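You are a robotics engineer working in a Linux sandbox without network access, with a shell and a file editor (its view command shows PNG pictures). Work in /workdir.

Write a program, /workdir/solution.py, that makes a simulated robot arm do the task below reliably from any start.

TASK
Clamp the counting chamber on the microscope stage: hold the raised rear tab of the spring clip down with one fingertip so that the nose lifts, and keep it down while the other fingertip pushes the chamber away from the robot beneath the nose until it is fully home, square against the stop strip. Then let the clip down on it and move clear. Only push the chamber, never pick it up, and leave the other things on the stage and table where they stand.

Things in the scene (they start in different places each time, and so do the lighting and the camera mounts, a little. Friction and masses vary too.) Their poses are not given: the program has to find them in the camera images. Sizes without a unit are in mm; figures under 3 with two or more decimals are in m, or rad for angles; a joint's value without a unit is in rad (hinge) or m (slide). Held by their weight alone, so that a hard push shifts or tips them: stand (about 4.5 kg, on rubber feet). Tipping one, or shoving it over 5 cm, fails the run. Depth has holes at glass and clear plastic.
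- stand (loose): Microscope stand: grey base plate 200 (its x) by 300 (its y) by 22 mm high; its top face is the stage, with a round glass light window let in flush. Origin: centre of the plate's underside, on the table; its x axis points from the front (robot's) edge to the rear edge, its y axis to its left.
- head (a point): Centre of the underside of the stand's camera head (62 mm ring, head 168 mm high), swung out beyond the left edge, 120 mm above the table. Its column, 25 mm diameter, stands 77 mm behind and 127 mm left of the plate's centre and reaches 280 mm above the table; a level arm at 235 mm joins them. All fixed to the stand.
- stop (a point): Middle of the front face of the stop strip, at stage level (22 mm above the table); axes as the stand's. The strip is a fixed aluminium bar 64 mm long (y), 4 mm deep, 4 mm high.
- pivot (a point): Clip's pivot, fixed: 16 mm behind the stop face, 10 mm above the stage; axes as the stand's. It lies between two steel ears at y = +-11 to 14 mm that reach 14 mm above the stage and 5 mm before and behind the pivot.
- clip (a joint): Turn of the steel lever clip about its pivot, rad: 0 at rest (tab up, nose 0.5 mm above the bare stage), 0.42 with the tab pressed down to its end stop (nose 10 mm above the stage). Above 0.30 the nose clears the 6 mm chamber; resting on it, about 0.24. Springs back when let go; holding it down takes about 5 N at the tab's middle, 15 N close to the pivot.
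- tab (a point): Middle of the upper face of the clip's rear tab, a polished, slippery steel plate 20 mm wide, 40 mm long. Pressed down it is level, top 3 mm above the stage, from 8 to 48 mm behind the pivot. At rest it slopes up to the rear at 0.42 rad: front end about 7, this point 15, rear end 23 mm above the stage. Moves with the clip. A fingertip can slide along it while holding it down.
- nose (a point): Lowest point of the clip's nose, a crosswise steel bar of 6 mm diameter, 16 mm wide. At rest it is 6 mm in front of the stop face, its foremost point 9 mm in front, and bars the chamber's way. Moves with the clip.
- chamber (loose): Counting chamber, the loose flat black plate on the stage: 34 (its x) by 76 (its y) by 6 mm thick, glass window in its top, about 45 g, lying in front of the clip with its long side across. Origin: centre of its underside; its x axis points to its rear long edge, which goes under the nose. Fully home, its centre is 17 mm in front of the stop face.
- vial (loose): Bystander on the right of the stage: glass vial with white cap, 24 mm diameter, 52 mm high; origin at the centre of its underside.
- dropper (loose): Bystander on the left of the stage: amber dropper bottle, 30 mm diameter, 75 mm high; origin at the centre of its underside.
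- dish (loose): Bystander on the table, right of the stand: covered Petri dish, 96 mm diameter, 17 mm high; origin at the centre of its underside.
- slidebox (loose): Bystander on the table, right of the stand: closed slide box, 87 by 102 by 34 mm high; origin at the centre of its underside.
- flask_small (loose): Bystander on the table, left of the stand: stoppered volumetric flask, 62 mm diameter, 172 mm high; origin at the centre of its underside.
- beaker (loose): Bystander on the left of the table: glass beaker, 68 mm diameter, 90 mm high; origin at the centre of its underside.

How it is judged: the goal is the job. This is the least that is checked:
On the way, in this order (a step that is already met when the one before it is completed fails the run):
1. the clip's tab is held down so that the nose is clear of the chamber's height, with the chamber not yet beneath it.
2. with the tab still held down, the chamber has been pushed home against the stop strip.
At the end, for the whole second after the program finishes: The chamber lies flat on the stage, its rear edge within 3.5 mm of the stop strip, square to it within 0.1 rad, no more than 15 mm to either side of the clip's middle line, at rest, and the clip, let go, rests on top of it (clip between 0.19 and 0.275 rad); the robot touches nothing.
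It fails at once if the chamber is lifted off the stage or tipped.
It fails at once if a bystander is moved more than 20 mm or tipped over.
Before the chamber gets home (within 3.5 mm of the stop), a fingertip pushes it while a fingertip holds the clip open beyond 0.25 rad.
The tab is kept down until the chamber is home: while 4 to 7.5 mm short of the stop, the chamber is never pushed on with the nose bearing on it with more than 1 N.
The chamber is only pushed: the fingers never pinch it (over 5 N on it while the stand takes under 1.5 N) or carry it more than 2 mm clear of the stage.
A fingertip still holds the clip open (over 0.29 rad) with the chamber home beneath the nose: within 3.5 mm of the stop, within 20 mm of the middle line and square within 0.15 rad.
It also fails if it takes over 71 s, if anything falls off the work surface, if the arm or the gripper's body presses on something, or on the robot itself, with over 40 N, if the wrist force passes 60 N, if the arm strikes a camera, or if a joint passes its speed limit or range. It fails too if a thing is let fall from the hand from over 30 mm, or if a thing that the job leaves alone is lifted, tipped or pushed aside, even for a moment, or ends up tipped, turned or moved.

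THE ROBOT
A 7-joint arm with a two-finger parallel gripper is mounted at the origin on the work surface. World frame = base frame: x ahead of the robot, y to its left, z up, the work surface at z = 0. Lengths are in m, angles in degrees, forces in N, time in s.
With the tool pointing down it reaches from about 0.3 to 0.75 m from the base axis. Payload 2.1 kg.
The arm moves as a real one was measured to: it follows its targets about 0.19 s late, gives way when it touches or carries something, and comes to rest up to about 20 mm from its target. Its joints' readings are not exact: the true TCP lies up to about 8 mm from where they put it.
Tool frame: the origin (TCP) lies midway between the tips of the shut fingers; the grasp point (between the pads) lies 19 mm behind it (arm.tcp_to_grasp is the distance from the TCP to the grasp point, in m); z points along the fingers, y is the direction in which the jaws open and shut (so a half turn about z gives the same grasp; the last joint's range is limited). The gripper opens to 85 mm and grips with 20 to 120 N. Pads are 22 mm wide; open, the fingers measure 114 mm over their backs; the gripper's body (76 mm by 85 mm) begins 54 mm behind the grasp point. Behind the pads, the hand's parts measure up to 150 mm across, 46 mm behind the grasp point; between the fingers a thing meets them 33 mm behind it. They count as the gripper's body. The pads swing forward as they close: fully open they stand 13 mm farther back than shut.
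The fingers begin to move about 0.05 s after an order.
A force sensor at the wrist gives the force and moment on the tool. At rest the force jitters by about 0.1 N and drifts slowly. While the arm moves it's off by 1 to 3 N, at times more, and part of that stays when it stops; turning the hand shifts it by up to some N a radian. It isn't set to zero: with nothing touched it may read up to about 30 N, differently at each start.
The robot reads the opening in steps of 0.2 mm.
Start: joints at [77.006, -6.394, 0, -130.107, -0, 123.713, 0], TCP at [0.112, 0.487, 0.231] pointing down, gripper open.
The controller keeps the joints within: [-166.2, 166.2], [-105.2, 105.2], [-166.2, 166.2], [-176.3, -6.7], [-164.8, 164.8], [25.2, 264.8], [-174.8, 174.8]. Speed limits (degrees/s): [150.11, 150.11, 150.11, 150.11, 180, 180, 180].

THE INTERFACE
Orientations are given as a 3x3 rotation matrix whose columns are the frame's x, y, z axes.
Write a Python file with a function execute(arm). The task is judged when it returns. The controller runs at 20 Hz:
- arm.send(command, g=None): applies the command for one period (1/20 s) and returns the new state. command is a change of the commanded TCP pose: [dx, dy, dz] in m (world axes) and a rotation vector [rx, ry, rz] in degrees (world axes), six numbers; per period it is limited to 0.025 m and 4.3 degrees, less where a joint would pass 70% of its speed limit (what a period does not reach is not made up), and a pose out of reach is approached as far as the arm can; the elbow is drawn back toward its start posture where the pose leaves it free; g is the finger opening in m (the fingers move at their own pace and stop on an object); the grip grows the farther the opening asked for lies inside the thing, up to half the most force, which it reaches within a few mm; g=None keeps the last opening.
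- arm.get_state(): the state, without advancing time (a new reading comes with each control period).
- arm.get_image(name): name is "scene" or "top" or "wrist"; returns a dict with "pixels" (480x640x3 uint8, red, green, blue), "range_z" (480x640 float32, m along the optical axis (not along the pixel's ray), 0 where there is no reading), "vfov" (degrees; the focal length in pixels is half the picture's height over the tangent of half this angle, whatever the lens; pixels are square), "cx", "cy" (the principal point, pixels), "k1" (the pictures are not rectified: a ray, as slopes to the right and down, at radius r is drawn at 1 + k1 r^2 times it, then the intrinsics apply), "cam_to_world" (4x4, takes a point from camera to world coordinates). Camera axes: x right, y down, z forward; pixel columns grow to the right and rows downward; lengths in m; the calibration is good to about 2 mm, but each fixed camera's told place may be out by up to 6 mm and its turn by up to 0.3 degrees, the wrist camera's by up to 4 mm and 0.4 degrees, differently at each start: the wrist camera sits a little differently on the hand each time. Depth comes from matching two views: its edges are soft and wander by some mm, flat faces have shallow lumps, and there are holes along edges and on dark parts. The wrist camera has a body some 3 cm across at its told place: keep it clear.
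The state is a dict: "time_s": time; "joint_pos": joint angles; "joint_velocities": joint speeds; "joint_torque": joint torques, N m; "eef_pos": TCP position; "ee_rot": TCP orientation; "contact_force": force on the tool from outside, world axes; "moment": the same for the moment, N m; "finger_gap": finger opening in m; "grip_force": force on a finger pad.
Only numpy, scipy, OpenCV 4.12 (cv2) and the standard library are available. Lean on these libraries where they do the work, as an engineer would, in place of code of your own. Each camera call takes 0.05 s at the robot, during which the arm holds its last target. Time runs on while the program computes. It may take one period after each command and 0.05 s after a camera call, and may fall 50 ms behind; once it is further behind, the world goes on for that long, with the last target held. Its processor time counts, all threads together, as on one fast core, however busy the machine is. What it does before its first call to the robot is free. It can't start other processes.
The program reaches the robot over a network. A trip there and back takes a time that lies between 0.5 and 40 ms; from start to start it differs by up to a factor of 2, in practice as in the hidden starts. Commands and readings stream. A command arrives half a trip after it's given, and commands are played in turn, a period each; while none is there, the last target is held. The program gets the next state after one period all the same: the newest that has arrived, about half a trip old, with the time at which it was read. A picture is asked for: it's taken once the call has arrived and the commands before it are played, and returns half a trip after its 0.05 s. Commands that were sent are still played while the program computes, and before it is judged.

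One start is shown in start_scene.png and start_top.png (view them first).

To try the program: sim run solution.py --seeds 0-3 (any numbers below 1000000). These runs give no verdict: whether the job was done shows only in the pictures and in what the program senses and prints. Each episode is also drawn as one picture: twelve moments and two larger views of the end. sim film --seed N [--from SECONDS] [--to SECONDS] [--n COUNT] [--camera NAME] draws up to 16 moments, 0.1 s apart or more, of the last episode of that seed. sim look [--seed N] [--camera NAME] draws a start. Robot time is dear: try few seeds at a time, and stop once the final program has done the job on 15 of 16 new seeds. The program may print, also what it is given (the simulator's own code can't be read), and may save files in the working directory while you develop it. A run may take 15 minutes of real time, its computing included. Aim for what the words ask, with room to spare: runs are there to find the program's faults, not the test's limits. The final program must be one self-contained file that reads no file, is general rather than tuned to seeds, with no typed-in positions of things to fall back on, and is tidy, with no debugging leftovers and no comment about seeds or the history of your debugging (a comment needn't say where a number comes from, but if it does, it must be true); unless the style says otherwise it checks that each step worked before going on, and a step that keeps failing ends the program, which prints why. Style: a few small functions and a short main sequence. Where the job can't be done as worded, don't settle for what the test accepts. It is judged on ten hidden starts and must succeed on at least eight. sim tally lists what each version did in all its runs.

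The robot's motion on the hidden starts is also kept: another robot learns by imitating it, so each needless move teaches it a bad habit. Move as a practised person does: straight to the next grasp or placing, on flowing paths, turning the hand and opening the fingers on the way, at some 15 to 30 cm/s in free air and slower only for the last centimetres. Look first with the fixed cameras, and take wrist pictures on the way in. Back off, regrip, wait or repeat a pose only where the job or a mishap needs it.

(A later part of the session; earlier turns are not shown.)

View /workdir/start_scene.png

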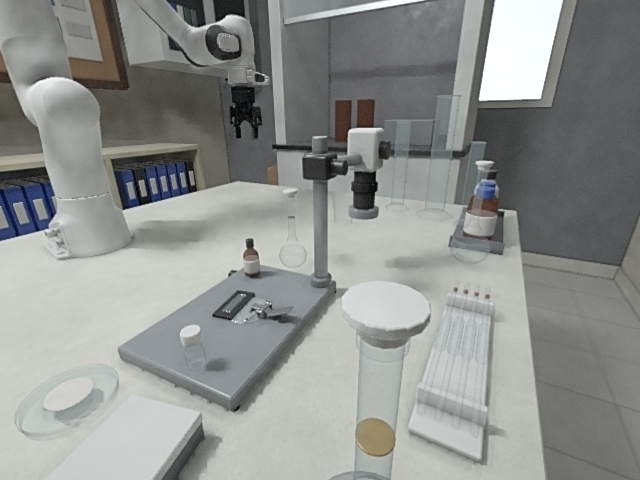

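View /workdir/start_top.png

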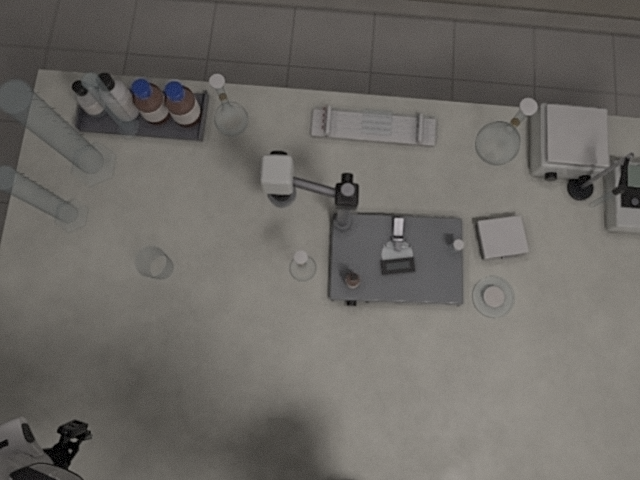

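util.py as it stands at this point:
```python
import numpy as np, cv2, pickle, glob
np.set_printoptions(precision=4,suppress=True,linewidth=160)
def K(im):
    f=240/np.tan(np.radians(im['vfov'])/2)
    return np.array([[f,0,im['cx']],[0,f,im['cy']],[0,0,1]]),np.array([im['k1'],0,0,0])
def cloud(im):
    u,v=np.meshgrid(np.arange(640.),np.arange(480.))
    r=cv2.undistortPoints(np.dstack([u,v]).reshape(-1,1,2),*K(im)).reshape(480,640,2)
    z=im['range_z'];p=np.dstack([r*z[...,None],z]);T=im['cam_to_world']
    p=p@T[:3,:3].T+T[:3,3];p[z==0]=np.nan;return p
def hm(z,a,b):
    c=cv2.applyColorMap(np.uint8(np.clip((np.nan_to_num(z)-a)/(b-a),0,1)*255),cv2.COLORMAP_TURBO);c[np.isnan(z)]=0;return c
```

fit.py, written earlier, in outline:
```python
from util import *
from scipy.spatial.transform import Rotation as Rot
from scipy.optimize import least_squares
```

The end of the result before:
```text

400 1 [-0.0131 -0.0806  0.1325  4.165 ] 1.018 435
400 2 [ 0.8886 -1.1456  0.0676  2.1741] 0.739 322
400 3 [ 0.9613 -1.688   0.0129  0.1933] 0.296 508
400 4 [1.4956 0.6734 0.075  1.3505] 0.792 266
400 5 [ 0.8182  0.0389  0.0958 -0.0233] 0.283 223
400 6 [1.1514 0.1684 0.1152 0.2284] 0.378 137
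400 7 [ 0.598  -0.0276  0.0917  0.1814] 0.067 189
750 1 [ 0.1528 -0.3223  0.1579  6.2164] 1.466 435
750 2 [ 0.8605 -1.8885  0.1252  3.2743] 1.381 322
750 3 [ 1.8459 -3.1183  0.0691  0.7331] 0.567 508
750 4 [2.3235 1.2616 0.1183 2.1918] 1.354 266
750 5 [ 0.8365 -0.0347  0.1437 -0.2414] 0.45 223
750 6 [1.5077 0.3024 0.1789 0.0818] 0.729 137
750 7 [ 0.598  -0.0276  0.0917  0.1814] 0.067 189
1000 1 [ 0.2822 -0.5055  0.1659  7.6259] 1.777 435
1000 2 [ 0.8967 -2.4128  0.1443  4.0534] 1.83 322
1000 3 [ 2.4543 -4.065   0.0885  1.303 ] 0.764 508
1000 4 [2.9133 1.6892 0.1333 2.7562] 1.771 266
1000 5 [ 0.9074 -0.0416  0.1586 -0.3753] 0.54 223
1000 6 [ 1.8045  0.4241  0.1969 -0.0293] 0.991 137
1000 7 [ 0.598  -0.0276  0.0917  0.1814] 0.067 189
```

```bash
cd /workdir; cat > solution.py <<'E'
"""Clamp the counting chamber under the spring clip of the microscope stage.

The jaws stay open, in line with the clip. The hand comes down leaning back, so
that the rear fingertip passes over the clip while the front one brings the
chamber within the jaws' span of the tab. It then rocks upright, which presses
the tab down, slides on until the chamber is home, and lifts off.

Poses are 4x4 matrices. The "stage frame" has the stand's axes and its origin
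in the middle of the stop face, at stage level. Lengths are in m.
"""
from collections import deque
from functools import lru_cache

import cv2
import numpy as np
from scipy import ndimage
from scipy.interpolate import BPoly
from scipy.spatial.transform import Rotation, Slerp

cv2.setNumThreads(1)

PERIOD = 0.05
PLATE = (0.200, 0.300, 0.022)
CHAMBER = (0.034, 0.076, 0.006)
PIVOT_X, PIVOT_Z = 0.016, 0.010
TAB_DOWN_Z = 0.003

PAD_SETBACK, PAD_HALF_WIDTH, PAD_THICKNESS, SPAN = 0.013, 0.011, 0.0075, 0.0854
FRONT_TIP = np.array([0, -SPAN / 2, -PAD_SETBACK])  # its inner edge, tool frame
JAWS_IN_LINE = Rotation.from_matrix([[0, 1, 0], [1, 0, 0], [0, 0, -1]])

LEAN_CLEAR, LEAN_PRESS = 12.0, 0.7  # degrees: rear tip over the clip, on the tab
TIP_Z = 0.003                       # front tip's inner edge while the hand leans
READY_GAP = 0.018                   # chamber to stop when the tab is pressed
HOME_GAP, HOME_YAW = 0.0015, 0.05
CLIP_OPEN, CLIP_RESTING = 0.35, (0.18, 0.29)

CELL = 0.001                        # height map: rows along x, columns along y
MAP_CORNER, MAP_SHAPE = np.array([-0.125, -0.075]), (240, 150)


class StepFailed(Exception):
    """A step did not work; the message says why."""


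def pose(position, rotation=Rotation.identity()):
    matrix = np.eye(4)
    matrix[:3, :3], matrix[:3, 3] = rotation.as_matrix(), position
    return matrix


def transform(matrix, points):
    return cv2.transform(points[:, None], matrix[:3])[:, 0]


def twist(start, end):
    """Shift and rotation vector that lead from one pose to another."""
    turn = Rotation.from_matrix(end[:3, :3] @ start[:3, :3].T)
    return np.r_[end[:3, 3] - start[:3, 3], turn.as_rotvec()]


# ---------------------------------------------------------------- seeing

def lens(vfov, cx, cy, k1):
    focal = 240 / np.tan(np.radians(vfov) / 2)
    return np.array([[focal, 0, cx], [0, focal, cy], [0, 0, 1]]), np.array([k1, 0, 0, 0])


def lens_data(image):
    return tuple(float(image[key]) for key in ("vfov", "cx", "cy", "k1"))


@lru_cache
def pixel_rays(data):
    pixels = np.dstack(np.meshgrid(np.arange(640), np.arange(480))).astype(np.float32)
    slopes = cv2.undistortPoints(pixels.reshape(-1, 1, 2), *lens(*data))
    return cv2.convertPointsToHomogeneous(slopes)[:, 0]


def point_cloud(image, frame=np.eye(4)):
    """The picture's depth readings as points in the given frame."""
    depth = image["range_z"].ravel()
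    points = (pixel_rays(lens_data(image)) * depth[:, None]).compress(depth > 0, axis=0)
    return transform(np.linalg.inv(frame) @ image["cam_to_world"], points)


def level(points, tolerances):
    """Frame lying in the dominant plane near z = 0."""
    points = points[abs(points[:, 2]) < 0.03]
    design = np.c_[points[:, :2], np.ones(len(points))]
    plane = np.array([0, 0, np.median(points[:, 2])])
    for tolerance in tolerances:
        near = abs(points[:, 2] - design @ plane) < tolerance
        plane = np.linalg.lstsq(design[near], points[near, 2], rcond=None)[0]
    return pose([0, 0, plane[2]], Rotation.from_rotvec([plane[1], -plane[0], 0]))


def height_map(points, corner=MAP_CORNER, shape=MAP_SHAPE, cell=CELL):
    """Mean height in each cell; an empty cell takes the nearest reading."""
    row, col = (np.rint((points[:, i] - corner[i]) / cell).astype(int) for i in (0, 1))
    inside = (row >= 0) & (row < shape[0]) & (col >= 0) & (col < shape[1]) & (points[:, 2] < 0.04)
    index = (row * shape[1] + col)[inside]
    count = np.bincount(index, minlength=np.prod(shape)).reshape(shape)
    total = np.bincount(index, points[inside, 2], np.prod(shape)).reshape(shape)
    nearest = ndimage.distance_transform_edt(count == 0, return_distances=False, return_indices=True)
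    return np.float32(total / np.maximum(count, 1))[tuple(nearest)]


def find_plate(image):
    """Rough pose of the middle of the stage, from the top camera."""
    corner, shape, cell = np.array([0.2, -0.45]), (130, 180), 0.005
    points = point_cloud(image)
    heights = height_map(transform(np.linalg.inv(level(points[::23], (0.012, 0.006, 0.005))), points),
                         corner, shape, cell)
    raised = np.float32(abs(heights - PLATE[2]) < 0.009)
    x, y = np.mgrid[-38:39, -38:39] * cell
    fits = []
    for yaw in np.radians(np.arange(-44, 45, 2)):
        along, across = x * np.cos(yaw) + y * np.sin(yaw), y * np.cos(yaw) - x * np.sin(yaw)
        outline = np.float32((abs(along) < PLATE[0] / 2) & (abs(across) < PLATE[1] / 2))
        cover = cv2.filter2D(raised, -1, outline / outline.sum(), borderType=cv2.BORDER_CONSTANT)
        _, best, _, place = cv2.minMaxLoc(cover)
        fits.append((best, place[::-1], yaw))
    cover, place, yaw = max(fits)
    if cover < 0.7:
        raise StepFailed("the stand was not found in the top view")
    return pose([*(corner + np.array(place) * cell), PLATE[2]], Rotation.from_euler("z", yaw))


def pad_outline():
    """Points just inside and just outside the open pads' outline as the wrist camera sees it."""
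    w, inner, outer, tip = PAD_HALF_WIDTH, SPAN / 2, SPAN / 2 + PAD_THICKNESS, -PAD_SETBACK
    edges = [([-w, inner, tip], [-w, outer, tip], [-0.3, 0, 1]),
             ([-w, inner, tip], [w, inner, tip], [0, -1, 0.3]),
             ([w, inner, tip], [w, inner, tip - 0.012], [0.3, -1, 0]),
             ([-w, outer, tip], [-w, outer, tip - 0.010], [-0.3, 1, 0])]
    edges[0] = (*edges[0][:2], [-1, 0, 0.3])
    points = np.vstack([np.linspace(a, b, 8)[1:-1] for a, b, _ in edges])
    outward = np.repeat([n for _, _, n in edges], 6, axis=0) * 0.0005
    both = np.array([points - outward, points + outward])
    return np.concatenate([both, both * [1, -1, 1]], axis=1)


def find_mount_error(image, tool):
    """How far the wrist camera sits from its told place (tool axes), from where it sees the pads."""
    grey = np.log(cv2.cvtColor(image["pixels"], cv2.COLOR_RGB2GRAY) + np.float32(30))
    tool_to_camera = np.linalg.inv(image["cam_to_world"]) @ tool
    matrix, distortion = lens(*lens_data(image))
    outline, error = pad_outline(), np.zeros(3)
    for step, count in ((0.001, 5), (0.00025, 4)):
        trials = error + step * (np.indices((2 * count + 1,) * 3).reshape(3, -1).T - count)
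        seen = transform(tool_to_camera, (outline - trials[:, None, None]).reshape(-1, 3))
        slopes = seen[:, :2] / seen[:, 2:]
        slopes *= 1 + distortion[0] * (slopes ** 2).sum(1, keepdims=True)
        pixels = slopes * matrix[0, 0] + matrix[:2, 2]
        shade = ndimage.map_coordinates(grey, pixels.T[::-1], order=1).reshape(len(trials), 2, -1)
        contrast = np.sqrt(np.maximum(shade[:, 1] - shade[:, 0], 0)).mean(1)
        error = trials[contrast.argmax()]
    if contrast.max() < 0.3:
        raise StepFailed("the fingertips were not found in the wrist view")
    return error


def clip_template():
    """Height map of the stop strip and the resting clip, and the stage origin's cell in it."""
    x, y = np.mgrid[-13:60, -38:39]
    parts = [((abs(x - 2) <= 2) & (abs(y) <= 32), 3.5),               # stop strip, mm
             ((x >= -9) & (x <= 26) & (abs(y) <= 7), 11),             # lever
             ((abs(x - 16) <= 4) & (abs(y) <= 14), 13.5),             # ears and pin
             ((x > 26) & (abs(y) <= 10), 7 + (x - 26) * np.tan(0.42))]  # tab
    heights = np.max([where * height for where, height in parts], axis=0) / 1000
    return cv2.GaussianBlur(np.float32(heights), (0, 0), 1), (13, 38)


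def find_stage(points):
    """The stage frame, from wrist points given in the rough frame of the plate."""
    some = points[::17]
    flat = level(some[(abs(some[:, 0]) < 0.085) & (abs(some[:, 1]) < 0.08)], (0.005, 0.0025, 0.0015))
    heights = height_map(transform(np.linalg.inv(flat), points)).clip(0, 0.025)
    template, (row, col) = clip_template()
    _, match, _, place = cv2.minMaxLoc(cv2.matchTemplate(heights, template, cv2.TM_CCOEFF_NORMED))
    if match < 0.7:
        raise StepFailed("the clip was not found in the wrist view")
    _, warp = cv2.findTransformECC(template, heights, np.float32(np.c_[np.eye(2), place]),
                                   cv2.MOTION_EUCLIDEAN, (cv2.TERM_CRITERIA_COUNT, 15, 0), None, 3)
    origin = MAP_CORNER + (warp @ [col, row, 1])[::-1] * CELL
    return flat @ pose([*origin, 0], Rotation.from_euler("z", np.arcsin(warp[0, 1])))


def find_chamber(heights):
    """The chamber's gap to the stop, the side offset of its front edge, and its yaw."""
    top = np.uint8(abs(heights - CHAMBER[2]) < 0.003)
    top[int((-0.012 - MAP_CORNER[0]) / CELL):] = 0  # only what lies in front of the nose
    top = cv2.morphologyEx(top, cv2.MORPH_OPEN, np.ones((7, 7), np.uint8))
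    outlines = cv2.findContours(top, cv2.RETR_EXTERNAL, cv2.CHAIN_APPROX_NONE)[0]
    outline = max(outlines, key=cv2.contourArea, default=None)
    if outline is None or cv2.contourArea(outline) * CELL ** 2 < 0.3 * CHAMBER[0] * CHAMBER[1]:
        raise StepFailed("the chamber was not found in the wrist view")
    rim = np.float32(MAP_CORNER + outline[:, 0, ::-1] * CELL)
    corners = cv2.boxPoints(cv2.minAreaRect(rim))
    a, b = corners[np.argsort(corners[:, 0])[:2]]
    middle, along = (a + b) / 2, (b - a) / np.linalg.norm(b - a)
    edge = rim[(abs((rim - middle) @ along) < 0.033) & (abs((rim - middle) @ [along[1], -along[0]]) < 0.005)]
    dx, dy, x, y = cv2.fitLine(edge / CELL, cv2.DIST_HUBER, 0, 0.01, 0.001).ravel()
    front = x * CELL + (middle[1] - y * CELL) * dx / dy
    return -front - CHAMBER[0], middle[1], -np.arctan(dx / dy)


def lever_angle(heights):
    """Elevation of the lever's top, just behind the nose, as seen from the pivot."""
    x, y = np.mgrid[-4:2, -3:4] * CELL
    cells = [(x - MAP_CORNER[0]) / CELL, (y - MAP_CORNER[1]) / CELL]
    return np.median(np.arctan2(ndimage.map_coordinates(heights, cells, order=1) - PIVOT_Z, PIVOT_X - x))


# ---------------------------------------------------------------- moving

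LINKS = [(0, 0.333, 0), (0, 0, -90), (0, 0.316, 90), (0.0825, 0, 90),
         (-0.0825, 0.384, -90), (0, 0, 90), (0.088, 0, 90)]  # modified DH: a, d, alpha
TOOL_STIFFNESS = np.diag([400, 400, 400, 15, 15, 15])
JOINT_STIFFNESS = np.diag([40, 30, 50, 25, 35, 25, 10])
JOINT_FRICTION = np.array([0.5, 0.9, 0.5, 1.4, 0.7, 1.0, 0.5])
LAG_PERIODS, GAIN_P, GAIN_I = 4, 0.8, 4.0


def jacobian(state):
    frame, columns = np.eye(4), []
    for (a, d, alpha), angle in zip(LINKS, state["joint_pos"]):
        frame = frame @ pose([a, 0, 0], Rotation.from_euler("XZ", [alpha, angle], degrees=True))
        frame = frame @ pose([0, 0, d])
        columns.append(np.r_[np.cross(frame[:3, 2], state["eef_pos"] - frame[:3, 3]), frame[:3, 2]])
    return np.transpose(columns)


class Hand:
    """Follows paths closely: friction is fed forward and the remaining error fed back."""

    def __init__(self, arm):
        self.arm, self.state = arm, arm.get_state()
        self.command = self.target = self.tool()
        self.due = deque([self.target], maxlen=LAG_PERIODS)
        self.sliding, self.integral = np.zeros(7), np.zeros(6)
        self.forces = deque([self.state["contact_force"]], maxlen=6)
        self.mount_error = find_mount_error(arm.get_image("wrist"), self.target)

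    def tool(self):
        return pose(self.state["eef_pos"], Rotation.from_matrix(self.state["ee_rot"]))

    def look(self, frame):
        """Wrist camera points in the given frame."""
        shift = pose(-self.state["ee_rot"] @ self.mount_error)
        points = point_cloud(self.arm.get_image("wrist"), shift @ frame)
        self.due.extend([self.target] * 2)
        self.state = self.arm.get_state()
        return points

    def step(self, target):
        """Aim at the target for one period."""
        jac = jacobian(self.state)
        motion = twist(self.target, target)
        self.sliding = np.clip(self.sliding + np.linalg.pinv(jac) @ motion / 0.001, -1, 1)
        stiffness = jac.T @ TOOL_STIFFNESS @ jac + JOINT_STIFFNESS
        lead = jac @ np.linalg.solve(stiffness, JOINT_FRICTION * self.sliding)
        error = twist(self.tool(), self.due[0])
        error /= 1 + (np.linalg.norm(motion[:3]) / PERIOD / 0.1) ** 2  # feedback fades at speed
        self.integral = np.clip(self.integral + GAIN_I * PERIOD * error, -0.04, 0.04)
        lead += GAIN_P * error + self.integral
        command = pose(target[:3, 3] + lead[:3],
                       Rotation.from_rotvec(lead[3:]) * Rotation.from_matrix(target[:3, :3]))
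        change = twist(self.command, command)
        self.state = self.arm.send(np.r_[change[:3], np.degrees(change[3:])])
        self.command, self.target = command, target
        self.due.append(target)
        self.forces.append(self.state["contact_force"])

    def move(self, goal, seconds, via=(), until=lambda: False):
        """Ease along a Bezier curve to the goal; True if `until` ended the move."""
        path = BPoly(np.array([self.target[:3, 3], *via, goal[:3, 3]])[:, None], [0, 1])
        turn = Slerp([0, 1], Rotation.from_matrix([self.target[:3, :3], goal[:3, :3]]))
        for t in np.linspace(0, 1, round(seconds / PERIOD) + 1)[1:]:
            share = t * t * (3 - 2 * t)
            self.step(pose(path(share), turn(share)))
            if until():
                return True
        return False


def stance(stage, tip, lean):
    """Tool pose with the front fingertip at `tip` (stage frame) and the rear one raised by `lean`."""
    return stage @ pose(tip, Rotation.from_euler("y", -lean, degrees=True) * JAWS_IN_LINE) @ pose(-FRONT_TIP)

E
cat > off.py <<'E'
from solution import *
import pickle,glob,time
np.set_printoptions(precision=3,suppress=True)
def tool(s):return pose(s['eef_pos'],Rotation.from_matrix(s['ee_rot']))
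for f in sorted(glob.glob('d/start*')):
    d=pickle.load(open(f,'rb'));t=time.process_time();P=find_plate(d['top']);t1=time.process_time()
    print(twist(np.eye(4),P),find_mount_error(d['wrist'],tool(d['s']))*1e3,t1-t,time.process_time()-t1)
for f in sorted(glob.glob('d/probe*')):
    d=pickle.load(open(f,'rb'));P=find_plate(d['top'])
    for im,s in d['ims']:
        e=find_mount_error(im,tool(s))*1e3
        t=time.process_time();S=find_stage(point_cloud(im,P));h=height_map(point_cloud(im,P@S))
        print(e,twist(np.eye(4),S)*1e3,np.array(find_chamber(h))*1e3,lever_angle(h),round(time.process_time()-t,3))
E
python3 off.py
```

```text
[0.565 0.15  0.022 0.    0.    0.314] [-3.   -3.    2.25] 0.16124903299999993 0.02997940500000018
[ 0.555 -0.065  0.022  0.     0.    -0.314] [-4.75  0.25  0.5 ] 0.10914451299999994 0.025620242000000015
[ 0.58  -0.075  0.022  0.     0.    -0.384] [-3.5   1.    2.75] 0.11459262300000006 0.02831491999999991
[ 0.54  -0.09   0.022  0.     0.     0.   ] [-1.   -0.25  3.25] 0.10255058700000008 0.022131222999999922
[-3.5  -2.75  1.75] [ 28.545 -13.192   3.384 -19.315  -5.098  14.576] [ 37.01    0.177 -81.815] 0.074132477433348 0.066
[-3.25 -2.75  1.5 ] [ 28.439  -9.885   3.331 -17.601  -4.903  -5.758] [ 36.334  -1.637 -32.967] 0.107684932634845 0.036
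[-3.5  -2.75  1.25] [ 28.681  -7.893   3.291 -15.226  -4.674   3.196] [ 36.464  -0.783 -52.059] 0.09429637829490145 0.038
[-3.75 -3.    1.25] [ 28.536  -7.767   3.325 -16.064  -5.342   3.532] [ 36.48   -0.293 -43.779] 0.11513715461050796 0.035
[-3.5  -3.    1.25] [ 28.516  -7.873   3.229 -16.184  -4.726   7.592] [ 36.064   2.293 -65.397] 0.09272882811700843 0.039
[-3.5  -2.75  1.75] [ 28.517  -8.063   3.332 -15.714  -5.373   8.406] [ 36.435  -1.264 -45.123] 0.11069784686387163 0.038
[-3.5  -3.    1.25] [ 28.74   -8.341   3.575 -16.499  -5.656   8.086] [ 36.683  -0.255 -51.702] 0.10746541049704889 0.042
[-3.25  1.    3.  ] [ 22.973  -5.756   4.331 -16.526 -12.358  20.821] [25.178  5.89  59.529] 0.13087536498645674 0.045
[-4.    1.25  2.25] [ 21.394  -3.13    4.278 -15.841 -12.692  11.893] [23.905  4.814 95.386] 0.08712256614276406 0.044
[-4.    1.25  2.5 ] [ 21.592  -1.299   4.207 -14.596 -11.808  30.066] [24.005  7.5   -0.823] 0.08144494595136825 0.043
[-3.75  1.    2.75] [ 21.269  -1.365   4.019 -15.016 -12.536  27.155] [24.674  6.43  44.896] 0.1014990302948548 0.052
[-3.5   1.    2.75] [ 21.394  -1.187   4.111 -14.585 -12.759  27.689] [24.822  7.5   57.266] 0.08972305705552269 0.044
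[-4.    1.25  2.5 ] [ 21.444  -1.889   4.107 -14.036 -12.726  29.098] [ 23.586   7.201 -21.416] 0.09167446632221407 0.04
[-4.    1.25  2.25] [ 21.642  -1.928   4.382 -14.072 -13.421  27.093] [24.687  6.053 52.302] 0.09205254157803053 0.048
```

```bash
cd /workdir; python3 - <<'E'
s=open('solution.py').read()
a=s.index('    top = np.uint8(abs(heights - CHAMBER');b=s.index('def lever_angle')
s=s[:a]+'''    top = abs(heights - CHAMBER[2]) < 0.003
    top[int((-0.012 - MAP_CORNER[0]) / CELL):] = False  # only what lies in front of the nose
    labels, _ = ndimage.label(ndimage.binary_opening(top, np.ones((7, 7))))
    top = labels == 1 + np.bincount(labels.ravel(), minlength=2)[1:].argmax()
    if top.sum() * CELL ** 2 < 0.35 * CHAMBER[0] * CHAMBER[1]:
        raise StepFailed("the chamber was not found in the wrist view")
    cols = np.flatnonzero(top.sum(0) > top.sum(0).max() / 2)[4:-4]
    x, y = MAP_CORNER[:, None] + CELL * np.array([top.argmax(0)[cols] - 0.5, cols])
    slope, front = theilslopes(x, y - y.mean(), method="joint")[:2]
    return -front - CHAMBER[0], y.mean(), -np.arctan(slope)


'''+s[b:]
s=s.replace('slope, front = theilslopes(x, y - y.mean(), method="joint")[:2]','slope, front = np.polyfit(y - y.mean(), x, 1)')
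s=s.replace("[-w, outer, tip], [-0.3, 0, 1])","[-w, outer, tip], [-1, 0, 0.3])").replace("    edges[0] = (*edges[0][:2], [-1, 0, 0.3])\n","")
open('solution.py','w').write(s)
E
python3 off.py | tail -14
cat > tail1.py <<'E'

import pickle
np.set_printoptions(precision=2,suppress=True,linewidth=160)
def execute(arm):
    global GAIN_P,GAIN_I,JOINT_FRICTION
    plate=find_plate(arm.get_image('top'));hand=Hand(arm);print(hand.mount_error*1e3)
    hover=stance(plate,[-.05,0,.06],LEAN_CLEAR);p0=hand.target[:3,3];above=np.r_[hover[:2,3],.25]
    hand.move(hover,3.2,[(p0+2*above)/3,above])
    for _ in range(3):hand.step(hover)
    t=hand.state['time_s']
    pts=hand.look(plate);S=find_stage(pts);stage=plate@S;h=height_map(transform(np.linalg.inv(S),pts));gap,y,yaw=find_chamber(h);print(twist(np.eye(4),S)*1e3,gap,y,yaw,t,arm.get_state()['time_s'])
    def tip(T):
        T=np.linalg.inv(stage)@T@pose(FRONT_TIP);return np.r_[T[:3,3]*1e3,(Rotation.from_matrix(T[:3,:3])*JAWS_IN_LINE).as_rotvec(degrees=True)]
    L=[]
    def rec():L.append(np.r_[tip(hand.due[0])[[0,2,4]],tip(hand.tool())-tip(hand.due[0])])
    F=JOINT_FRICTION.copy()
    for GAIN_P,GAIN_I,f in((.8,4,1),(.8,4,0),(1.6,5,1),(1.6,5,0),(1.2,3,.7)):
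        JOINT_FRICTION=F*f;L.clear();z=.025
        hand.move(stance(stage,[-.075,0,z],12),1.2,until=rec)
        hand.move(stance(stage,[-.052,0,z],12),1,until=rec)
        hand.move(stance(stage,[-.052,0,z],.7),1.2,until=rec)
        hand.move(stance(stage,[-.034,0,z],.7),1.2,until=rec)
        hand.move(hand.target,.4,until=rec)
        print(GAIN_P,GAIN_I,f,np.abs(L)[18:,3:].max(0),np.std(L[18:],0)[3:]);print(np.array(L)[12::4].T.round(1)[[0,2,3,4,5,7]])
        hand.move(stance(stage,[-.08,0,.08],12),1.3)
    GAIN_P,GAIN_I,JOINT_FRICTION=.8,4,F
    x=-gap-.034-.012
    hand.move(stance(stage,[x,0,.008],12),1.3);hand.move(hand.target,.5);f0=np.mean(hand.forces,0)
    def touch():
        f=hand.forces[-1]-f0
        if f[2]>.6:print(tip(hand.tool()),f)
        return f[2]>6
    hand.move(stance(stage,[x,0,-.005],12),3,until=touch)
    hand.move(stance(stage,[x,0,.02],12),.6)
E
cat solution.py tail1.py > t.py; sim run t.py --seeds 2
```

```text
[-3.5  -2.75  1.75] [ 28.545 -13.192   3.384 -19.315  -5.098  14.576] [ 37.5     0.    -86.304] 0.074132477433348 0.09
[-3.25 -2.75  1.5 ] [ 28.439  -9.885   3.331 -17.601  -4.903  -5.758] [ 36.853  -1.5   -33.007] 0.107684932634845 0.06
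[-3.5  -2.75  1.25] [ 28.681  -7.893   3.291 -15.226  -4.674   3.196] [  34.757   -1.5   -197.883] 0.09429637829490145 0.054
[-3.75 -3.    1.25] [ 28.536  -7.767   3.325 -16.064  -5.342   3.532] [ 37.254  -5.    -36.525] 0.11513715461050796 0.05
[-3.5  -3.    1.25] [ 28.516  -7.873   3.229 -16.184  -4.726   7.592] [ 36.25  -1.5  -99.17] 0.09272882811700843 0.043
[-3.5  -2.75  1.75] [ 28.517  -8.063   3.332 -15.714  -5.373   8.406] [ 37.054  -3.    -42.108] 0.11069784686387163 0.04
[-3.5  -3.    1.25] [ 28.74   -8.341   3.575 -16.499  -5.656   8.086] [ 37.291  -2.    -52.987] 0.10746541049704889 0.045
[-3.25  1.    3.  ] [ 22.973  -5.756   4.331 -16.526 -12.358  20.821] [25.712  6.5   59.298] 0.13087536498645674 0.045
[-4.    1.25  2.25] [ 21.394  -3.13    4.278 -15.841 -12.692  11.893] [24.515  6.    95.012] 0.08712256614276406 0.051
[-4.    1.25  2.5 ] [ 21.592  -1.299   4.207 -14.596 -11.808  30.066] [24.616  7.     0.877] 0.08144494595136825 0.052
[-3.75  1.    2.75] [ 21.269  -1.365   4.019 -15.016 -12.536  27.155] [24.5   -8.5   50.946] 0.1014990302948548 0.059
[-3.5   1.    2.75] [ 21.394  -1.187   4.111 -14.585 -12.759  27.689] [  21.891    7.    -119.487] 0.08972305705552269 0.068
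[-4.    1.25  2.5 ] [ 21.444  -1.889   4.107 -14.036 -12.726  29.098] [ 23.      7.5   -95.105] 0.09167446632221407 0.063
[-4.    1.25  2.25] [ 21.642  -1.928   4.382 -14.072 -13.421  27.093] [24.645  7.     8.842] 0.09205254157803053 0.05
seed 2: stopped at 26.92 s: joint 7 passed its speed limit (26.92 s, 0.06 s of it while the program computed)
  peaks (forces smoothed over 0.04 s; joint_speed as a share of its limit): {'wrist_N': 27.29, 'joint_speed': 1.18}
  printed:
    [-4.75  0.25  0.5 ]
    [21.1  -2.06  1.38 -5.99 -1.58 42.62] 0.030720588235294152 0.0035000000000000044 -0.18820659550903626 3.5417 3.6167
    0.8 4 1 [8.46 2.42 6.86 0.23 1.31 0.7 ] [3.5  1.01 3.36 0.09 0.47 0.35]
    [[-72.4 -73.5 -74.4 -74.9 -74.4 -70.  -63.5 -57.  -52.6 -52.  -52.1 -52.2 -52.2 -52.1 -52.  -51.6 -49.2 -45.2 -40.8 -36.8 -34.4 -34. ]
     [-11.9 -12.  -12.  -12.  -12.  -12.  -12.  -12.  -12.  -11.8 -10.2  -7.7  -5.   -2.5  -0.9  -0.7  -0.7  -0.7  -0.7  -0.7  -0.7  -0.7]
     [  0.8  -2.7  -3.5  -4.    1.9   8.5   0.3  -5.6   1.3   5.4   0.1  -3.7   2.8   1.8  -2.2   3.2   4.9   0.2  -3.7  -2.4   0.7  -0.6]
     [  0.9   0.3   0.3  -0.4  -0.4   1.6  -0.4  -2.1  -0.4   0.1  -0.3   0.4   0.8  -0.1   1.2   2.3  -0.5  -0.4   1.2  -0.6  -1.8   0.2]
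     [  4.8   5.1   0.1  -3.9  -0.4   6.3   1.3  -3.1   1.5   2.6  -3.8  -2.8   5.6   1.9  -6.6  -3.   -0.5  -0.7  -0.3   3.8   4.3  -2.3]
     [  0.   -0.1  -0.    0.1  -0.    0.5   1.1   1.   -0.1  -0.6  -0.9  -0.3  -0.5  -0.2   0.5   0.3   0.    0.1   0.1  -0.1  -0.1   0.4]]
    0.8 4 0 [4.32 1.38 5.56 0.2  0.95 0.52] [1.69 0.62 2.59 0.08 0.33 0.16]
    [[-78.1 -76.9 -75.8 -75.1 -74.4 -70.  -63.5 -57.  -52.6 -52.  -52.1 -52.2 -52.2 -52.1 -52.  -51.6 -49.2 -45.2 -40.8 -36.8 -34.4 -34. ]
     [-12.  -12.  -12.  -12.  -12.  -12.  -12.  -12.  -12.  -11.8 -10.2  -7.7  -5.   -2.5  -0.9  -0.7  -0.7  -0.7  -0.7  -0.7  -0.7  -0.7]
     [ -5.5  -2.7  -1.1   0.4   0.7  -0.6  -0.1   1.4   1.9   3.5   0.   -2.7   0.    0.8   0.6   3.9   2.6  -1.2  -2.5  -1.3  -0.3  -0.5]
     [  0.3   0.3  -0.4  -0.3  -0.1  -0.1  -0.7  -1.2   0.1   1.4  -0.   -1.2  -0.2  -0.1  -0.6   0.4   1.1   0.5  -0.2  -0.    0.4  -0. ]
     [  5.7   1.5  -1.4  -1.8  -2.   -0.3   1.8  -0.2  -2.6  -1.6  -2.1   1.2   5.3  -0.3  -5.6  -2.2  -1.4  -1.4   0.8   5.2   2.7  -3.3]
     [  0.7   0.4   0.2   0.1   0.   -0.3  -0.8  -0.7  -0.1  -0.2  -0.4  -0.3  -0.4  -0.1   0.4   0.3   0.2   0.2  -0.1  -0.1  -0.    0.4]]
    1.6 5 1 [20.74 13.25 18.58  0.71  2.95  1.21] [8.21 4.85 6.9  0.26 1.05 0.41]
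    [[-78.1 -76.9 -75.8 -75.1 -74.4 -70.  -63.5 -57.  -52.6 -52.  -52.1 -52.2 -52.2 -52.1 -52.  -51.6 -49.2 -45.2 -40.8 -36.8 -34.4 -34. ]
     [-12.  -12.  -12.  -12.  -12.  -12.  -12.  -12.  -12.  -11.8 -10.2  -7.7  -5.   -2.5  -0.9  -0.7  -0.7  -0.7  -0.7  -0.7  -0.7  -0.7]
     [  0.6   2.2   0.7  -0.5  -0.1  -2.4   0.1  -0.1   0.2   3.1  -3.9  -1.2   6.2  -5.4  -1.3  13.1 -10.2  -8.6  20.7 -12.   -7.7  19. ]
     [  0.9   2.4   1.2  -0.9  -0.7  -1.    0.5   1.1   0.1  -0.6  -2.1   1.1  -0.   -4.7   4.6   3.9  -8.2  -0.1   9.4  -9.5  -5.9  13.2]
     [  4.    0.9  -3.5  -0.7   0.8   1.3   1.2  -1.3  -0.6   1.7  -1.5   0.4   4.4  -5.4  -3.1  10.9  -6.6  -9.3  16.9  -3.4 -12.   12.7]
     [  0.    0.1   0.    0.1  -0.1   0.3  -0.1   0.1   0.1  -0.3  -0.   -0.2  -0.5   0.5   0.1  -0.3   1.9   0.4  -2.3   2.4  -0.2  -2.2]]
seed 2 drawn, picture: /workdir/pics/film_7_2.png
1 run
```

```bash
cd /workdir; cat > tail2.py <<'E'

import pickle
def execute(arm):
    global GAIN_P,GAIN_I,JOINT_FRICTION
    GAIN_P=GAIN_I=0;JOINT_FRICTION=JOINT_FRICTION*0
    top=arm.get_image('top');plate=find_plate(top);hand=Hand(arm);L=[];ims=[]
    def rec():L.append((hand.command,hand.state))
    hover=stance(plate,[-.05,0,.06],LEAN_CLEAR);p0=hand.target[:3,3];above=np.r_[hover[:2,3],.25]
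    hand.move(hover,3.2,[(p0+2*above)/3,above],until=rec)
    z=.045
    for k in(1,1.6):
        hand.move(stance(plate,[-.045,0,z],12),1.2*k,until=rec)
        hand.move(stance(plate,[-.022,0,z],12),1*k,until=rec)
        hand.move(stance(plate,[-.022,0,z],.7),1.2*k,until=rec)
        hand.move(stance(plate,[-.004,0,z],.7),1.2*k,until=rec)
        hand.move(hand.target,.4,until=rec)
        hand.move(stance(plate,[-.05,0,.1],12),1.3,until=rec)
    rng=np.random.default_rng(0)
    for i in range(20):
        g=stance(plate,np.array([-.03,0,.08])+rng.uniform(-.02,.02,3),6)@pose([0,0,0],Rotation.from_rotvec(rng.uniform(-.06,.06,3)))
        hand.move(g,rng.uniform(.3,.9),until=rec);hand.move(g,rng.uniform(.1,.5),until=rec)
    pickle.dump(L,open('d/id.pkl','wb'))
E
cat solution.py tail2.py > t.py; sim run t.py --seeds 3; python3 -c "
from util import *
L=pickle.load(open('d/probe_332225.pkl','rb'))['log']
for c,r,s in L[185:240:3]: print((c-s['eef_pos'])*1e3,s['joint_torque'].round(2),s['joint_pos'][[1,3,5]].round(2))
"
```

```text
seed 3: ran (39.21 s, 0.07 s of it while the program computed)
  peaks (forces smoothed over 0.04 s; joint_speed as a share of its limit): {'wrist_N': 1.45, 'joint_speed': 0.31}
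seed 3 drawn, picture: /workdir/pics/film_8_3.png
1 run
[ 5.4007 -3.6287  1.4932] [ -1.3  -42.99   0.52  22.85  -0.32   2.4    0.21] [  24.5  -112.73  137.18]
[ 5.3568 -3.5855  1.51  ] [ -1.29 -42.98   0.56  22.86  -0.35   2.42   0.27] [  24.5  -112.73  137.18]
[ 4.8759 -3.3846  1.53  ] [ -1.28 -42.99   0.59  22.78  -0.33   2.42   0.3 ] [  24.5  -112.73  137.18]
[ 3.8728 -3.1116  1.5578] [ -1.25 -43.04   0.61  22.62  -0.32   2.45   0.29] [  24.5  -112.73  137.18]
[ 2.4306 -2.7742  1.5671] [ -1.25 -43.13   0.65  22.36  -0.31   2.37   0.32] [  24.5  -112.73  137.18]
[ 0.6786 -2.3871  1.6038] [ -1.31 -43.18   0.67  21.99  -0.32   2.44   0.38] [  24.5  -112.73  137.18]
[-1.3099 -1.9955  1.6373] [ -1.3  -43.28   0.69  21.54  -0.31   2.42   0.37] [  24.5  -112.73  137.18]
[-3.4432 -1.5939  1.6486] [ -1.29 -43.36   0.69  21.    -0.33   2.41   0.45] [  24.5  -112.73  137.18]
[-5.2396 -1.2826  1.9684] [ -1.29 -43.75   0.72  20.82  -0.34   2.48   0.47] [  24.5  -112.77  137.18]
[-5.9016 -1.1269  3.1482] [ -1.28 -44.27   0.76  20.9   -0.33   2.64   0.47] [  24.5  -112.93  137.18]
[-6.0672 -1.091   4.6073] [ -1.28 -44.77   0.74  20.88  -0.32   2.79   0.49] [  24.5  -113.13  137.18]
[-6.1201 -1.0783  5.9227] [ -1.31 -45.18   0.76  20.85  -0.33   2.89   0.54] [  24.5  -113.32  137.18]
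[-6.0364 -1.0988  7.0559] [ -1.3  -45.48   0.82  20.81  -0.35   3.     0.52] [  24.5  -113.48  137.18]
[-5.6204 -1.2351  7.7628] [ -1.27 -45.57   0.82  20.83  -0.37   3.06   0.54] [  24.45 -113.65  137.18]
[-4.8334 -1.4901  7.7576] [ -1.32 -45.37   0.82  20.81  -0.34   3.09   0.54] [  24.32 -113.84  137.18]
[-4.1428 -1.7017  7.464 ] [ -1.3  -45.18   0.83  20.75  -0.35   3.08   0.54] [  24.2  -113.98  137.18]
[-3.8743 -1.7623  7.2722] [ -1.33 -45.16   0.85  20.69  -0.33   3.1    0.53] [  24.14 -114.04  137.18]
[-3.7888 -1.7521  7.2699] [ -1.28 -45.2    0.84  20.74  -0.32   3.08   0.49] [  24.13 -114.05  137.18]
[-3.7493 -1.7213  7.3046] [ -1.3  -45.19   0.89  20.74  -0.35   3.06   0.56] [  24.13 -114.05  137.18]
```

```bash
cd /workdir; which gcc cc; cat > ident.py <<'E'
from util import *
from fit import fk
from scipy.spatial.transform import Rotation as Rot
from scipy.optimize import least_squares
def qcmd(T,q):
    q=q.copy();idx=[0,1,3,4,5,6]
    for _ in range(4):
        p,R=fk(q);p=p+R[:,2]*.2804
        e=np.r_[T[:3,3]-p,Rot.from_matrix(T[:3,:3]@R.T).as_rotvec()];q[idx]+=np.degrees(np.linalg.solve(fk(q,p)[:,idx],e))
    return q
def Jp(q,l):
    # planar position/jacobian (r,z,pitch) of a point l beyond joint 6's offset; q=(...,3) rad
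    a=q[...,0];b=a-q[...,1];c=b-q[...,2]
    u=lambda t,x,z:np.stack([x*np.cos(t)+z*np.sin(t),-x*np.sin(t)+z*np.cos(t)],-1)
    v1=u(a,.0825,.316);v2=u(b,-.0825,.384);v3=u(c,.088,-l)
    col=lambda v,s:s*np.stack([v[...,1],-v[...,0],np.ones_like(a)],-1)
    return np.concatenate([v1+v2+v3+[0,.333],c[...,None]],-1),np.stack([col(v1+v2+v3,1),col(v2+v3,-1),col(v3,-1)],-1)
names='kx kr l kq2 kq4 kq6 dx dr d2 d4 d6 f2 f4 f6 b2 b4 b6 m22 m24 m26 m44 m46 m66 delay'.split()
x0=np.array([400,15,.107,30,25,25,37,2,6,5,2,.9,1,.5,0,0,0,2.2,-1,-.1,1.1,.15,.12,.03])
def mats(P,q):
    J=Jp(q,P[:,2])[1];Jt=J.transpose(0,2,1);dg=lambda v:v[:,:,None]*np.eye(3)
    return Jt@dg(P[:,[0,0,1]])@J+dg(P[:,3:6]),Jt@dg(P[:,[6,6,7]])@J+dg(P[:,8:11]),P[:,[17,18,19,18,20,21,19,21,22]].reshape(-1,3,3)
def tick(P,q,v,cs,ext=None,n=6):
    K,D,M=mats(P,q);h=.05/n;A=M+h*D;mv=lambda A,x:np.einsum('nij,nj->ni',A,x)
    for k in range(n):
        w=lambda o:np.clip(((k+1)*h+o-P[:,23])/h,0,1)[:,None]
        c=cs[0]+(cs[1]-cs[0])*w(.05)+(cs[2]-cs[1])*w(0)
        tk=mv(K,c-q);r=mv(M,v)+h*(tk-P[:,14:17]+(0 if ext is None else ext(q,v)));v=v.copy()
        for it in range(4):
            for j in range(3):
                y=r[:,j]-(A[:,j]*v).sum(1)+A[:,j,j]*v[:,j];v[:,j]=np.sign(y)*np.maximum(abs(y)-h*P[:,11+j],0)/A[:,j,j]
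        q=q+h*v
    return q,v,mv(K,c-q)-mv(D,v)
if __name__=='__main__':
    L=pickle.load(open('d/id.pkl','rb'))[75:]
    Q=np.radians([s['joint_pos'][[1,3,5]] for c,s in L]);V=np.radians([s['joint_velocities'][[1,3,5]] for c,s in L]);C=np.radians([qcmd(c,s['joint_pos'])[[1,3,5]] for c,s in L]);TQ=np.array([s['joint_torque'][[1,3,5]] for c,s in L])
    print(Jp(Q[300],.2804)[0],L[300][1]['eef_pos'],np.unique(np.diff([s['time_s'] for c,s in L]).round(3)))
    a=Q[:,0];b=a-Q[:,1];c=b-Q[:,2];G=np.c_[np.sin(a),np.cos(a),np.sin(b),np.cos(b),np.sin(c),np.cos(c)];Pg=np.eye(len(G))-G@np.linalg.pinv(G)
    sc=np.where(x0==0,.5,abs(x0))
    def res(P):
        q=np.tile(Q[2],(len(P),1));v=np.tile(V[2],(len(P),1));o=[Jp(q,.27)[0]*0]*3;t=[]
        for i in range(3,len(Q)):
            q,v,tq=tick(P,q,v,C[i-2:i+1]);o.append((Jp(q,.27)[0]-Jp(Q[i],.27)[0])*[1e3,1e3,200]);t.append(tq)
        t=np.array(t[:1]*3+t)-TQ[:,None];t=np.einsum('ab,bnj->anj',Pg,t)
        return np.hstack([np.array(o).transpose(1,0,2).reshape(len(P),-1),2*t.transpose(1,0,2).reshape(len(P),-1),(P-x0)/sc*1.5])
    def jac(x):
        r=res(np.vstack([x+np.diag(sc*.01),x]));return ((r[:-1]-r[-1])/(sc*.01)[:,None]).T
    r=least_squares(lambda x:res(x[None])[0],x0,jac,x_scale=sc,max_nfev=30)
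    print(dict(zip(names,r.x.round(3).tolist())));n=len(Q)*3;print(r.fun[:n].reshape(-1,3).std(0),r.fun[n:2*n].reshape(-1,3).std(0)/2);np.save('d/P.npy',r.x)
E
time python3 ident.py
```

```text
[ 0.5445  0.1108 -0.1768] [ 0.5372 -0.0895  0.1109] [0.05]
{'kx': 387.081, 'kr': 16.941, 'l': 0.109, 'kq2': 29.36, 'kq4': 28.411, 'kq6': 22.939, 'dx': 37.554, 'dr': 2.543, 'd2': 7.207, 'd4': 6.762, 'd6': 2.456, 'f2': 1.258, 'f4': 0.97, 'f6': 0.722, 'b2': -1.337, 'b4': 0.627, 'b6': 0.252, 'm22': 2.385, 'm24': -1.065, 'm26': -0.188, 'm44': 1.44, 'm46': 0.227, 'm66': 0.119, 'delay': 0.097}
[0.2248 0.4347 0.2118] [0.1902 0.0847 0.0338]
which: no gcc in (/usr/local/sbin:/usr/local/bin:/usr/sbin:/usr/bin:/sbin:/bin)
which: no cc in (/usr/local/sbin:/usr/local/bin:/usr/sbin:/usr/bin:/sbin:/bin)

real	0m25.342s
user	0m27.667s
sys	0m0.215s
```

```bash
cd /workdir; cat > tune.py <<'E'
from ident import *
import itertools
P0=np.load('d/P.npy');rng=np.random.default_rng(0);mv=lambda A,x:np.einsum('nij,nj->ni',A,x)
def tipJ(q,side):
    x,J=Jp(q,.2674);c=x[:,2];o=side*.0427*np.c_[np.cos(c),-np.sin(c)];x=x.copy();x[:,:2]+=o;J=J.copy();J[:,0]+=o[:,1:]*J[:,2];J[:,1]-=o[:,:1]*J[:,2];return x,J
def run(kp,ki,ff,dl,acc,fg,T=1,show=False):
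    n=24;rng=np.random.default_rng(0);P=np.tile(P0,(n,1));Pm=P.copy();P[:,11:17]*=rng.uniform(.8,1.2,(n,6));P[:,23]=rng.uniform(.08,.105,n);r0=rng.uniform(.53,.66,n)
    Pm[:,:11]=[400,15,.107,30,25,25,37,2.5,7,6.5,2.4]
    W=[(-.08,.1,12,0),(-.08,.06,12,1.5),(-.078,.003,12,1.2),(-.052,.003,12,1*T),(-.054,.002,.7,1.4*T),(-.054,.002,.7,.3),(-.034,.002,.7,1.3*T),(-.034,.002,.7,.4)];X=[];seg=[]
    for k,(a,b) in enumerate(zip(W,W[1:])):
        for t in np.linspace(0,1,round(b[3]*20)+1)[1:]:X.append(np.add(a[:3],np.subtract(b[:3],a[:3])*t*t*(3-2*t)));seg.append(k)
    X=np.array(X)*[1,1,-np.pi/180];X=X[:,None]+np.c_[r0,0*r0+.022,0*r0];seg=np.array(seg)
    q=np.tile(np.radians([20,-115,140]),(n,1));QR=[]
    for x in X:
        for _ in range(2 if QR else 6):y,J=tipJ(q,-1);q=q+np.linalg.solve(J,(x-y)[...,None])[...,0]
        QR.append(q)
    q=QR[0];v=0*q;cs=[q]*3;s=0*q;I=0*q;E=[];vp=0*q;af=0*q
    def force(q):
        x,J=tipJ(q,1.15);z=x[:,1]-.022;f=np.clip((.013-z)*3000,0,4+np.maximum(.013-z,0)*200);return mv(J.transpose(0,2,1),np.c_[-f*np.clip((z-.003)*42,0,1),f,0*f])
    for i in range(len(X)):
        K,D,M=mats(Pm,q);dq=QR[i]-QR[max(i-1,0)];s=np.clip(s+dq/dl,-1,1);e=QR[max(i-3,0)]-q;I+=ki*.05*e
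        a=(dq*20-vp)*20;vp=dq*20
        c=QR[max(i-1,0)]*.5+.5*QR[i]+np.linalg.solve(K,(mv(D,dq*20)+acc*mv(M,a)+ff*Pm[:,11:14]*s+Pm[:,14:17]-fg*force(q))[...,None])[...,0]+kp*e+I
        cs=cs[1:]+[c];q,v,_=tick(P,q,v,cs,lambda q,v:force(q));E.append((tipJ(q,-1)[0]-X[max(i-2,0)])*[1e3,1e3,57.3])
    E=np.array(E)
    if show:print(E[40::4,0].T.round(1))
    return np.array([abs(E[seg==k][:,:,:2]).max((0,1)) for k in(2,3,4,5,6)]).round(1).tolist()
for a in [(0,0,1,.0005,0,1),(0,1,1,.0005,0,1),(0,2,1,.0005,0,1),(0,1,1,.0005,1,1),(.4,1.5,1,.0005,0,1),(.4,1.5,1,.0005,1,1),(.4,1.5,1,.0001,0,1),(.4,1.5,1,.002,0,1),(.4,1.5,.8,.0005,0,1),(.7,1.5,.9,.0005,0,1),(.7,.7,.9,.0005,0,1),(.4,.7,.9,.0005,0,1),(.4,1.5,1,.0005,0,.7),(.4,1.5,1,.0005,0,0),(.4,1.5,1,.0005,0,1,1.5)]:print(a,run(*a))
run(.4,1.5,1,.0005,0,1,1,True)
E
python3 tune.py
```

```bash
cd /workdir; cat > v.py <<'E'
from solution import *
from util import hm,pickle,glob
o=[]
for f in sorted(glob.glob('d/probe*')):
    d=pickle.load(open(f,'rb'));P=find_plate(d['top']);r=[]
    for im,s in d['ims'][1:6]:
        S=find_stage(point_cloud(im,P));r.append(hm(height_map(point_cloud(im,P@S)),-.002,.024))
    o.append(np.hstack(r))
cv2.imwrite('a.png',cv2.resize(np.vstack(o),None,fx=2,fy=2,interpolation=0))
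E
python3 v.py
```

View /workdir/a.png

```text
(0, 0, 1, 0.0005, 0, 1) [[2.7, 4.7], [3.8, 4.3], [4.1, 2.1], [3.5, 1.8], [2.5, 1.5]]
(0, 1, 1, 0.0005, 0, 1) [[1.7, 5.0], [2.2, 3.5], [2.4, 1.0], [1.9, 1.0], [0.5, 0.5]]
(0, 2, 1, 0.0005, 0, 1) [[1.7, 6.0], [2.3, 3.4], [2.5, 2.0], [2.8, 2.0], [1.3, 0.4]]
(0, 1, 1, 0.0005, 1, 1) [[1.7, 1.1], [1.1, 2.9], [1.0, 0.7], [0.6, 0.8], [0.5, 0.3]]
(0.4, 1.5, 1, 0.0005, 0, 1) [[1.6, 3.3], [1.9, 3.2], [1.9, 1.4], [2.1, 1.4], [0.4, 0.3]]
(0.4, 1.5, 1, 0.0005, 1, 1) [[1.2, 0.9], [1.0, 2.7], [0.9, 1.0], [0.6, 1.0], [0.5, 0.1]]
(0.4, 1.5, 1, 0.0001, 0, 1) [[1.5, 3.3], [1.9, 3.2], [1.9, 1.4], [2.1, 1.4], [0.4, 0.3]]
(0.4, 1.5, 1, 0.002, 0, 1) [[1.6, 3.4], [1.9, 3.2], [1.9, 1.4], [2.1, 1.4], [0.4, 0.3]]
(0.4, 1.5, 0.8, 0.0005, 0, 1) [[1.8, 3.1], [2.0, 3.1], [1.9, 1.4], [2.1, 1.4], [0.4, 0.3]]
(0.7, 1.5, 0.9, 0.0005, 0, 1) [[1.6, 2.3], [1.8, 2.8], [1.8, 1.4], [1.9, 1.4], [0.2, 0.1]]
(0.7, 0.7, 0.9, 0.0005, 0, 1) [[1.7, 2.2], [2.1, 2.8], [2.1, 1.1], [1.6, 1.1], [0.3, 0.3]]
(0.4, 0.7, 0.9, 0.0005, 0, 1) [[1.7, 3.2], [2.1, 3.0], [2.2, 1.0], [1.6, 1.0], [0.4, 0.4]]
(0.4, 1.5, 1, 0.0005, 0, 0.7) [[1.6, 3.3], [2.0, 3.6], [2.3, 1.0], [1.8, 1.1], [0.7, 0.1]]
(0.4, 1.5, 1, 0.0005, 0, 0) [[1.6, 3.3], [1.8, 5.7], [2.1, 4.6], [2.0, 3.8], [1.7, 1.0]]
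(0.4, 1.5, 1, 0.0005, 0, 1, 1.5) [[1.4, 3.3], [1.1, 2.6], [0.3, 0.7], [1.1, 0.7], [0.2, 0.1]]
[[ 0.7  0.6  0.7  1.   0.8 -0.7 -0.3  0.1  0.8  1.1 -1.  -1.3 -0.4  0.9  0.9  1.6  1.2  0.9  0.2 -1.4 -1.6 -0.5  0.3  0.3  0.2  0.1]
 [ 2.3 -1.2 -2.4 -1.7 -1.6  0.5  2.3  0.7 -0.6 -0.6 -0.4  1.   0.9  2.1  2.  -0.5 -1.2 -1.3 -1.3 -0.3  0.7  0.3 -0.1 -0.2 -0.2 -0.2]
 [-0.1  0.   0.   0.   0.   0.2  0.1  0.1  0.1  0.   0.1  0.1  0.1 -0.1 -0.1 -0.1  0.   0.1  0.1  0.1  0.1 -0.  -0.  -0.   0.   0. ]]
```

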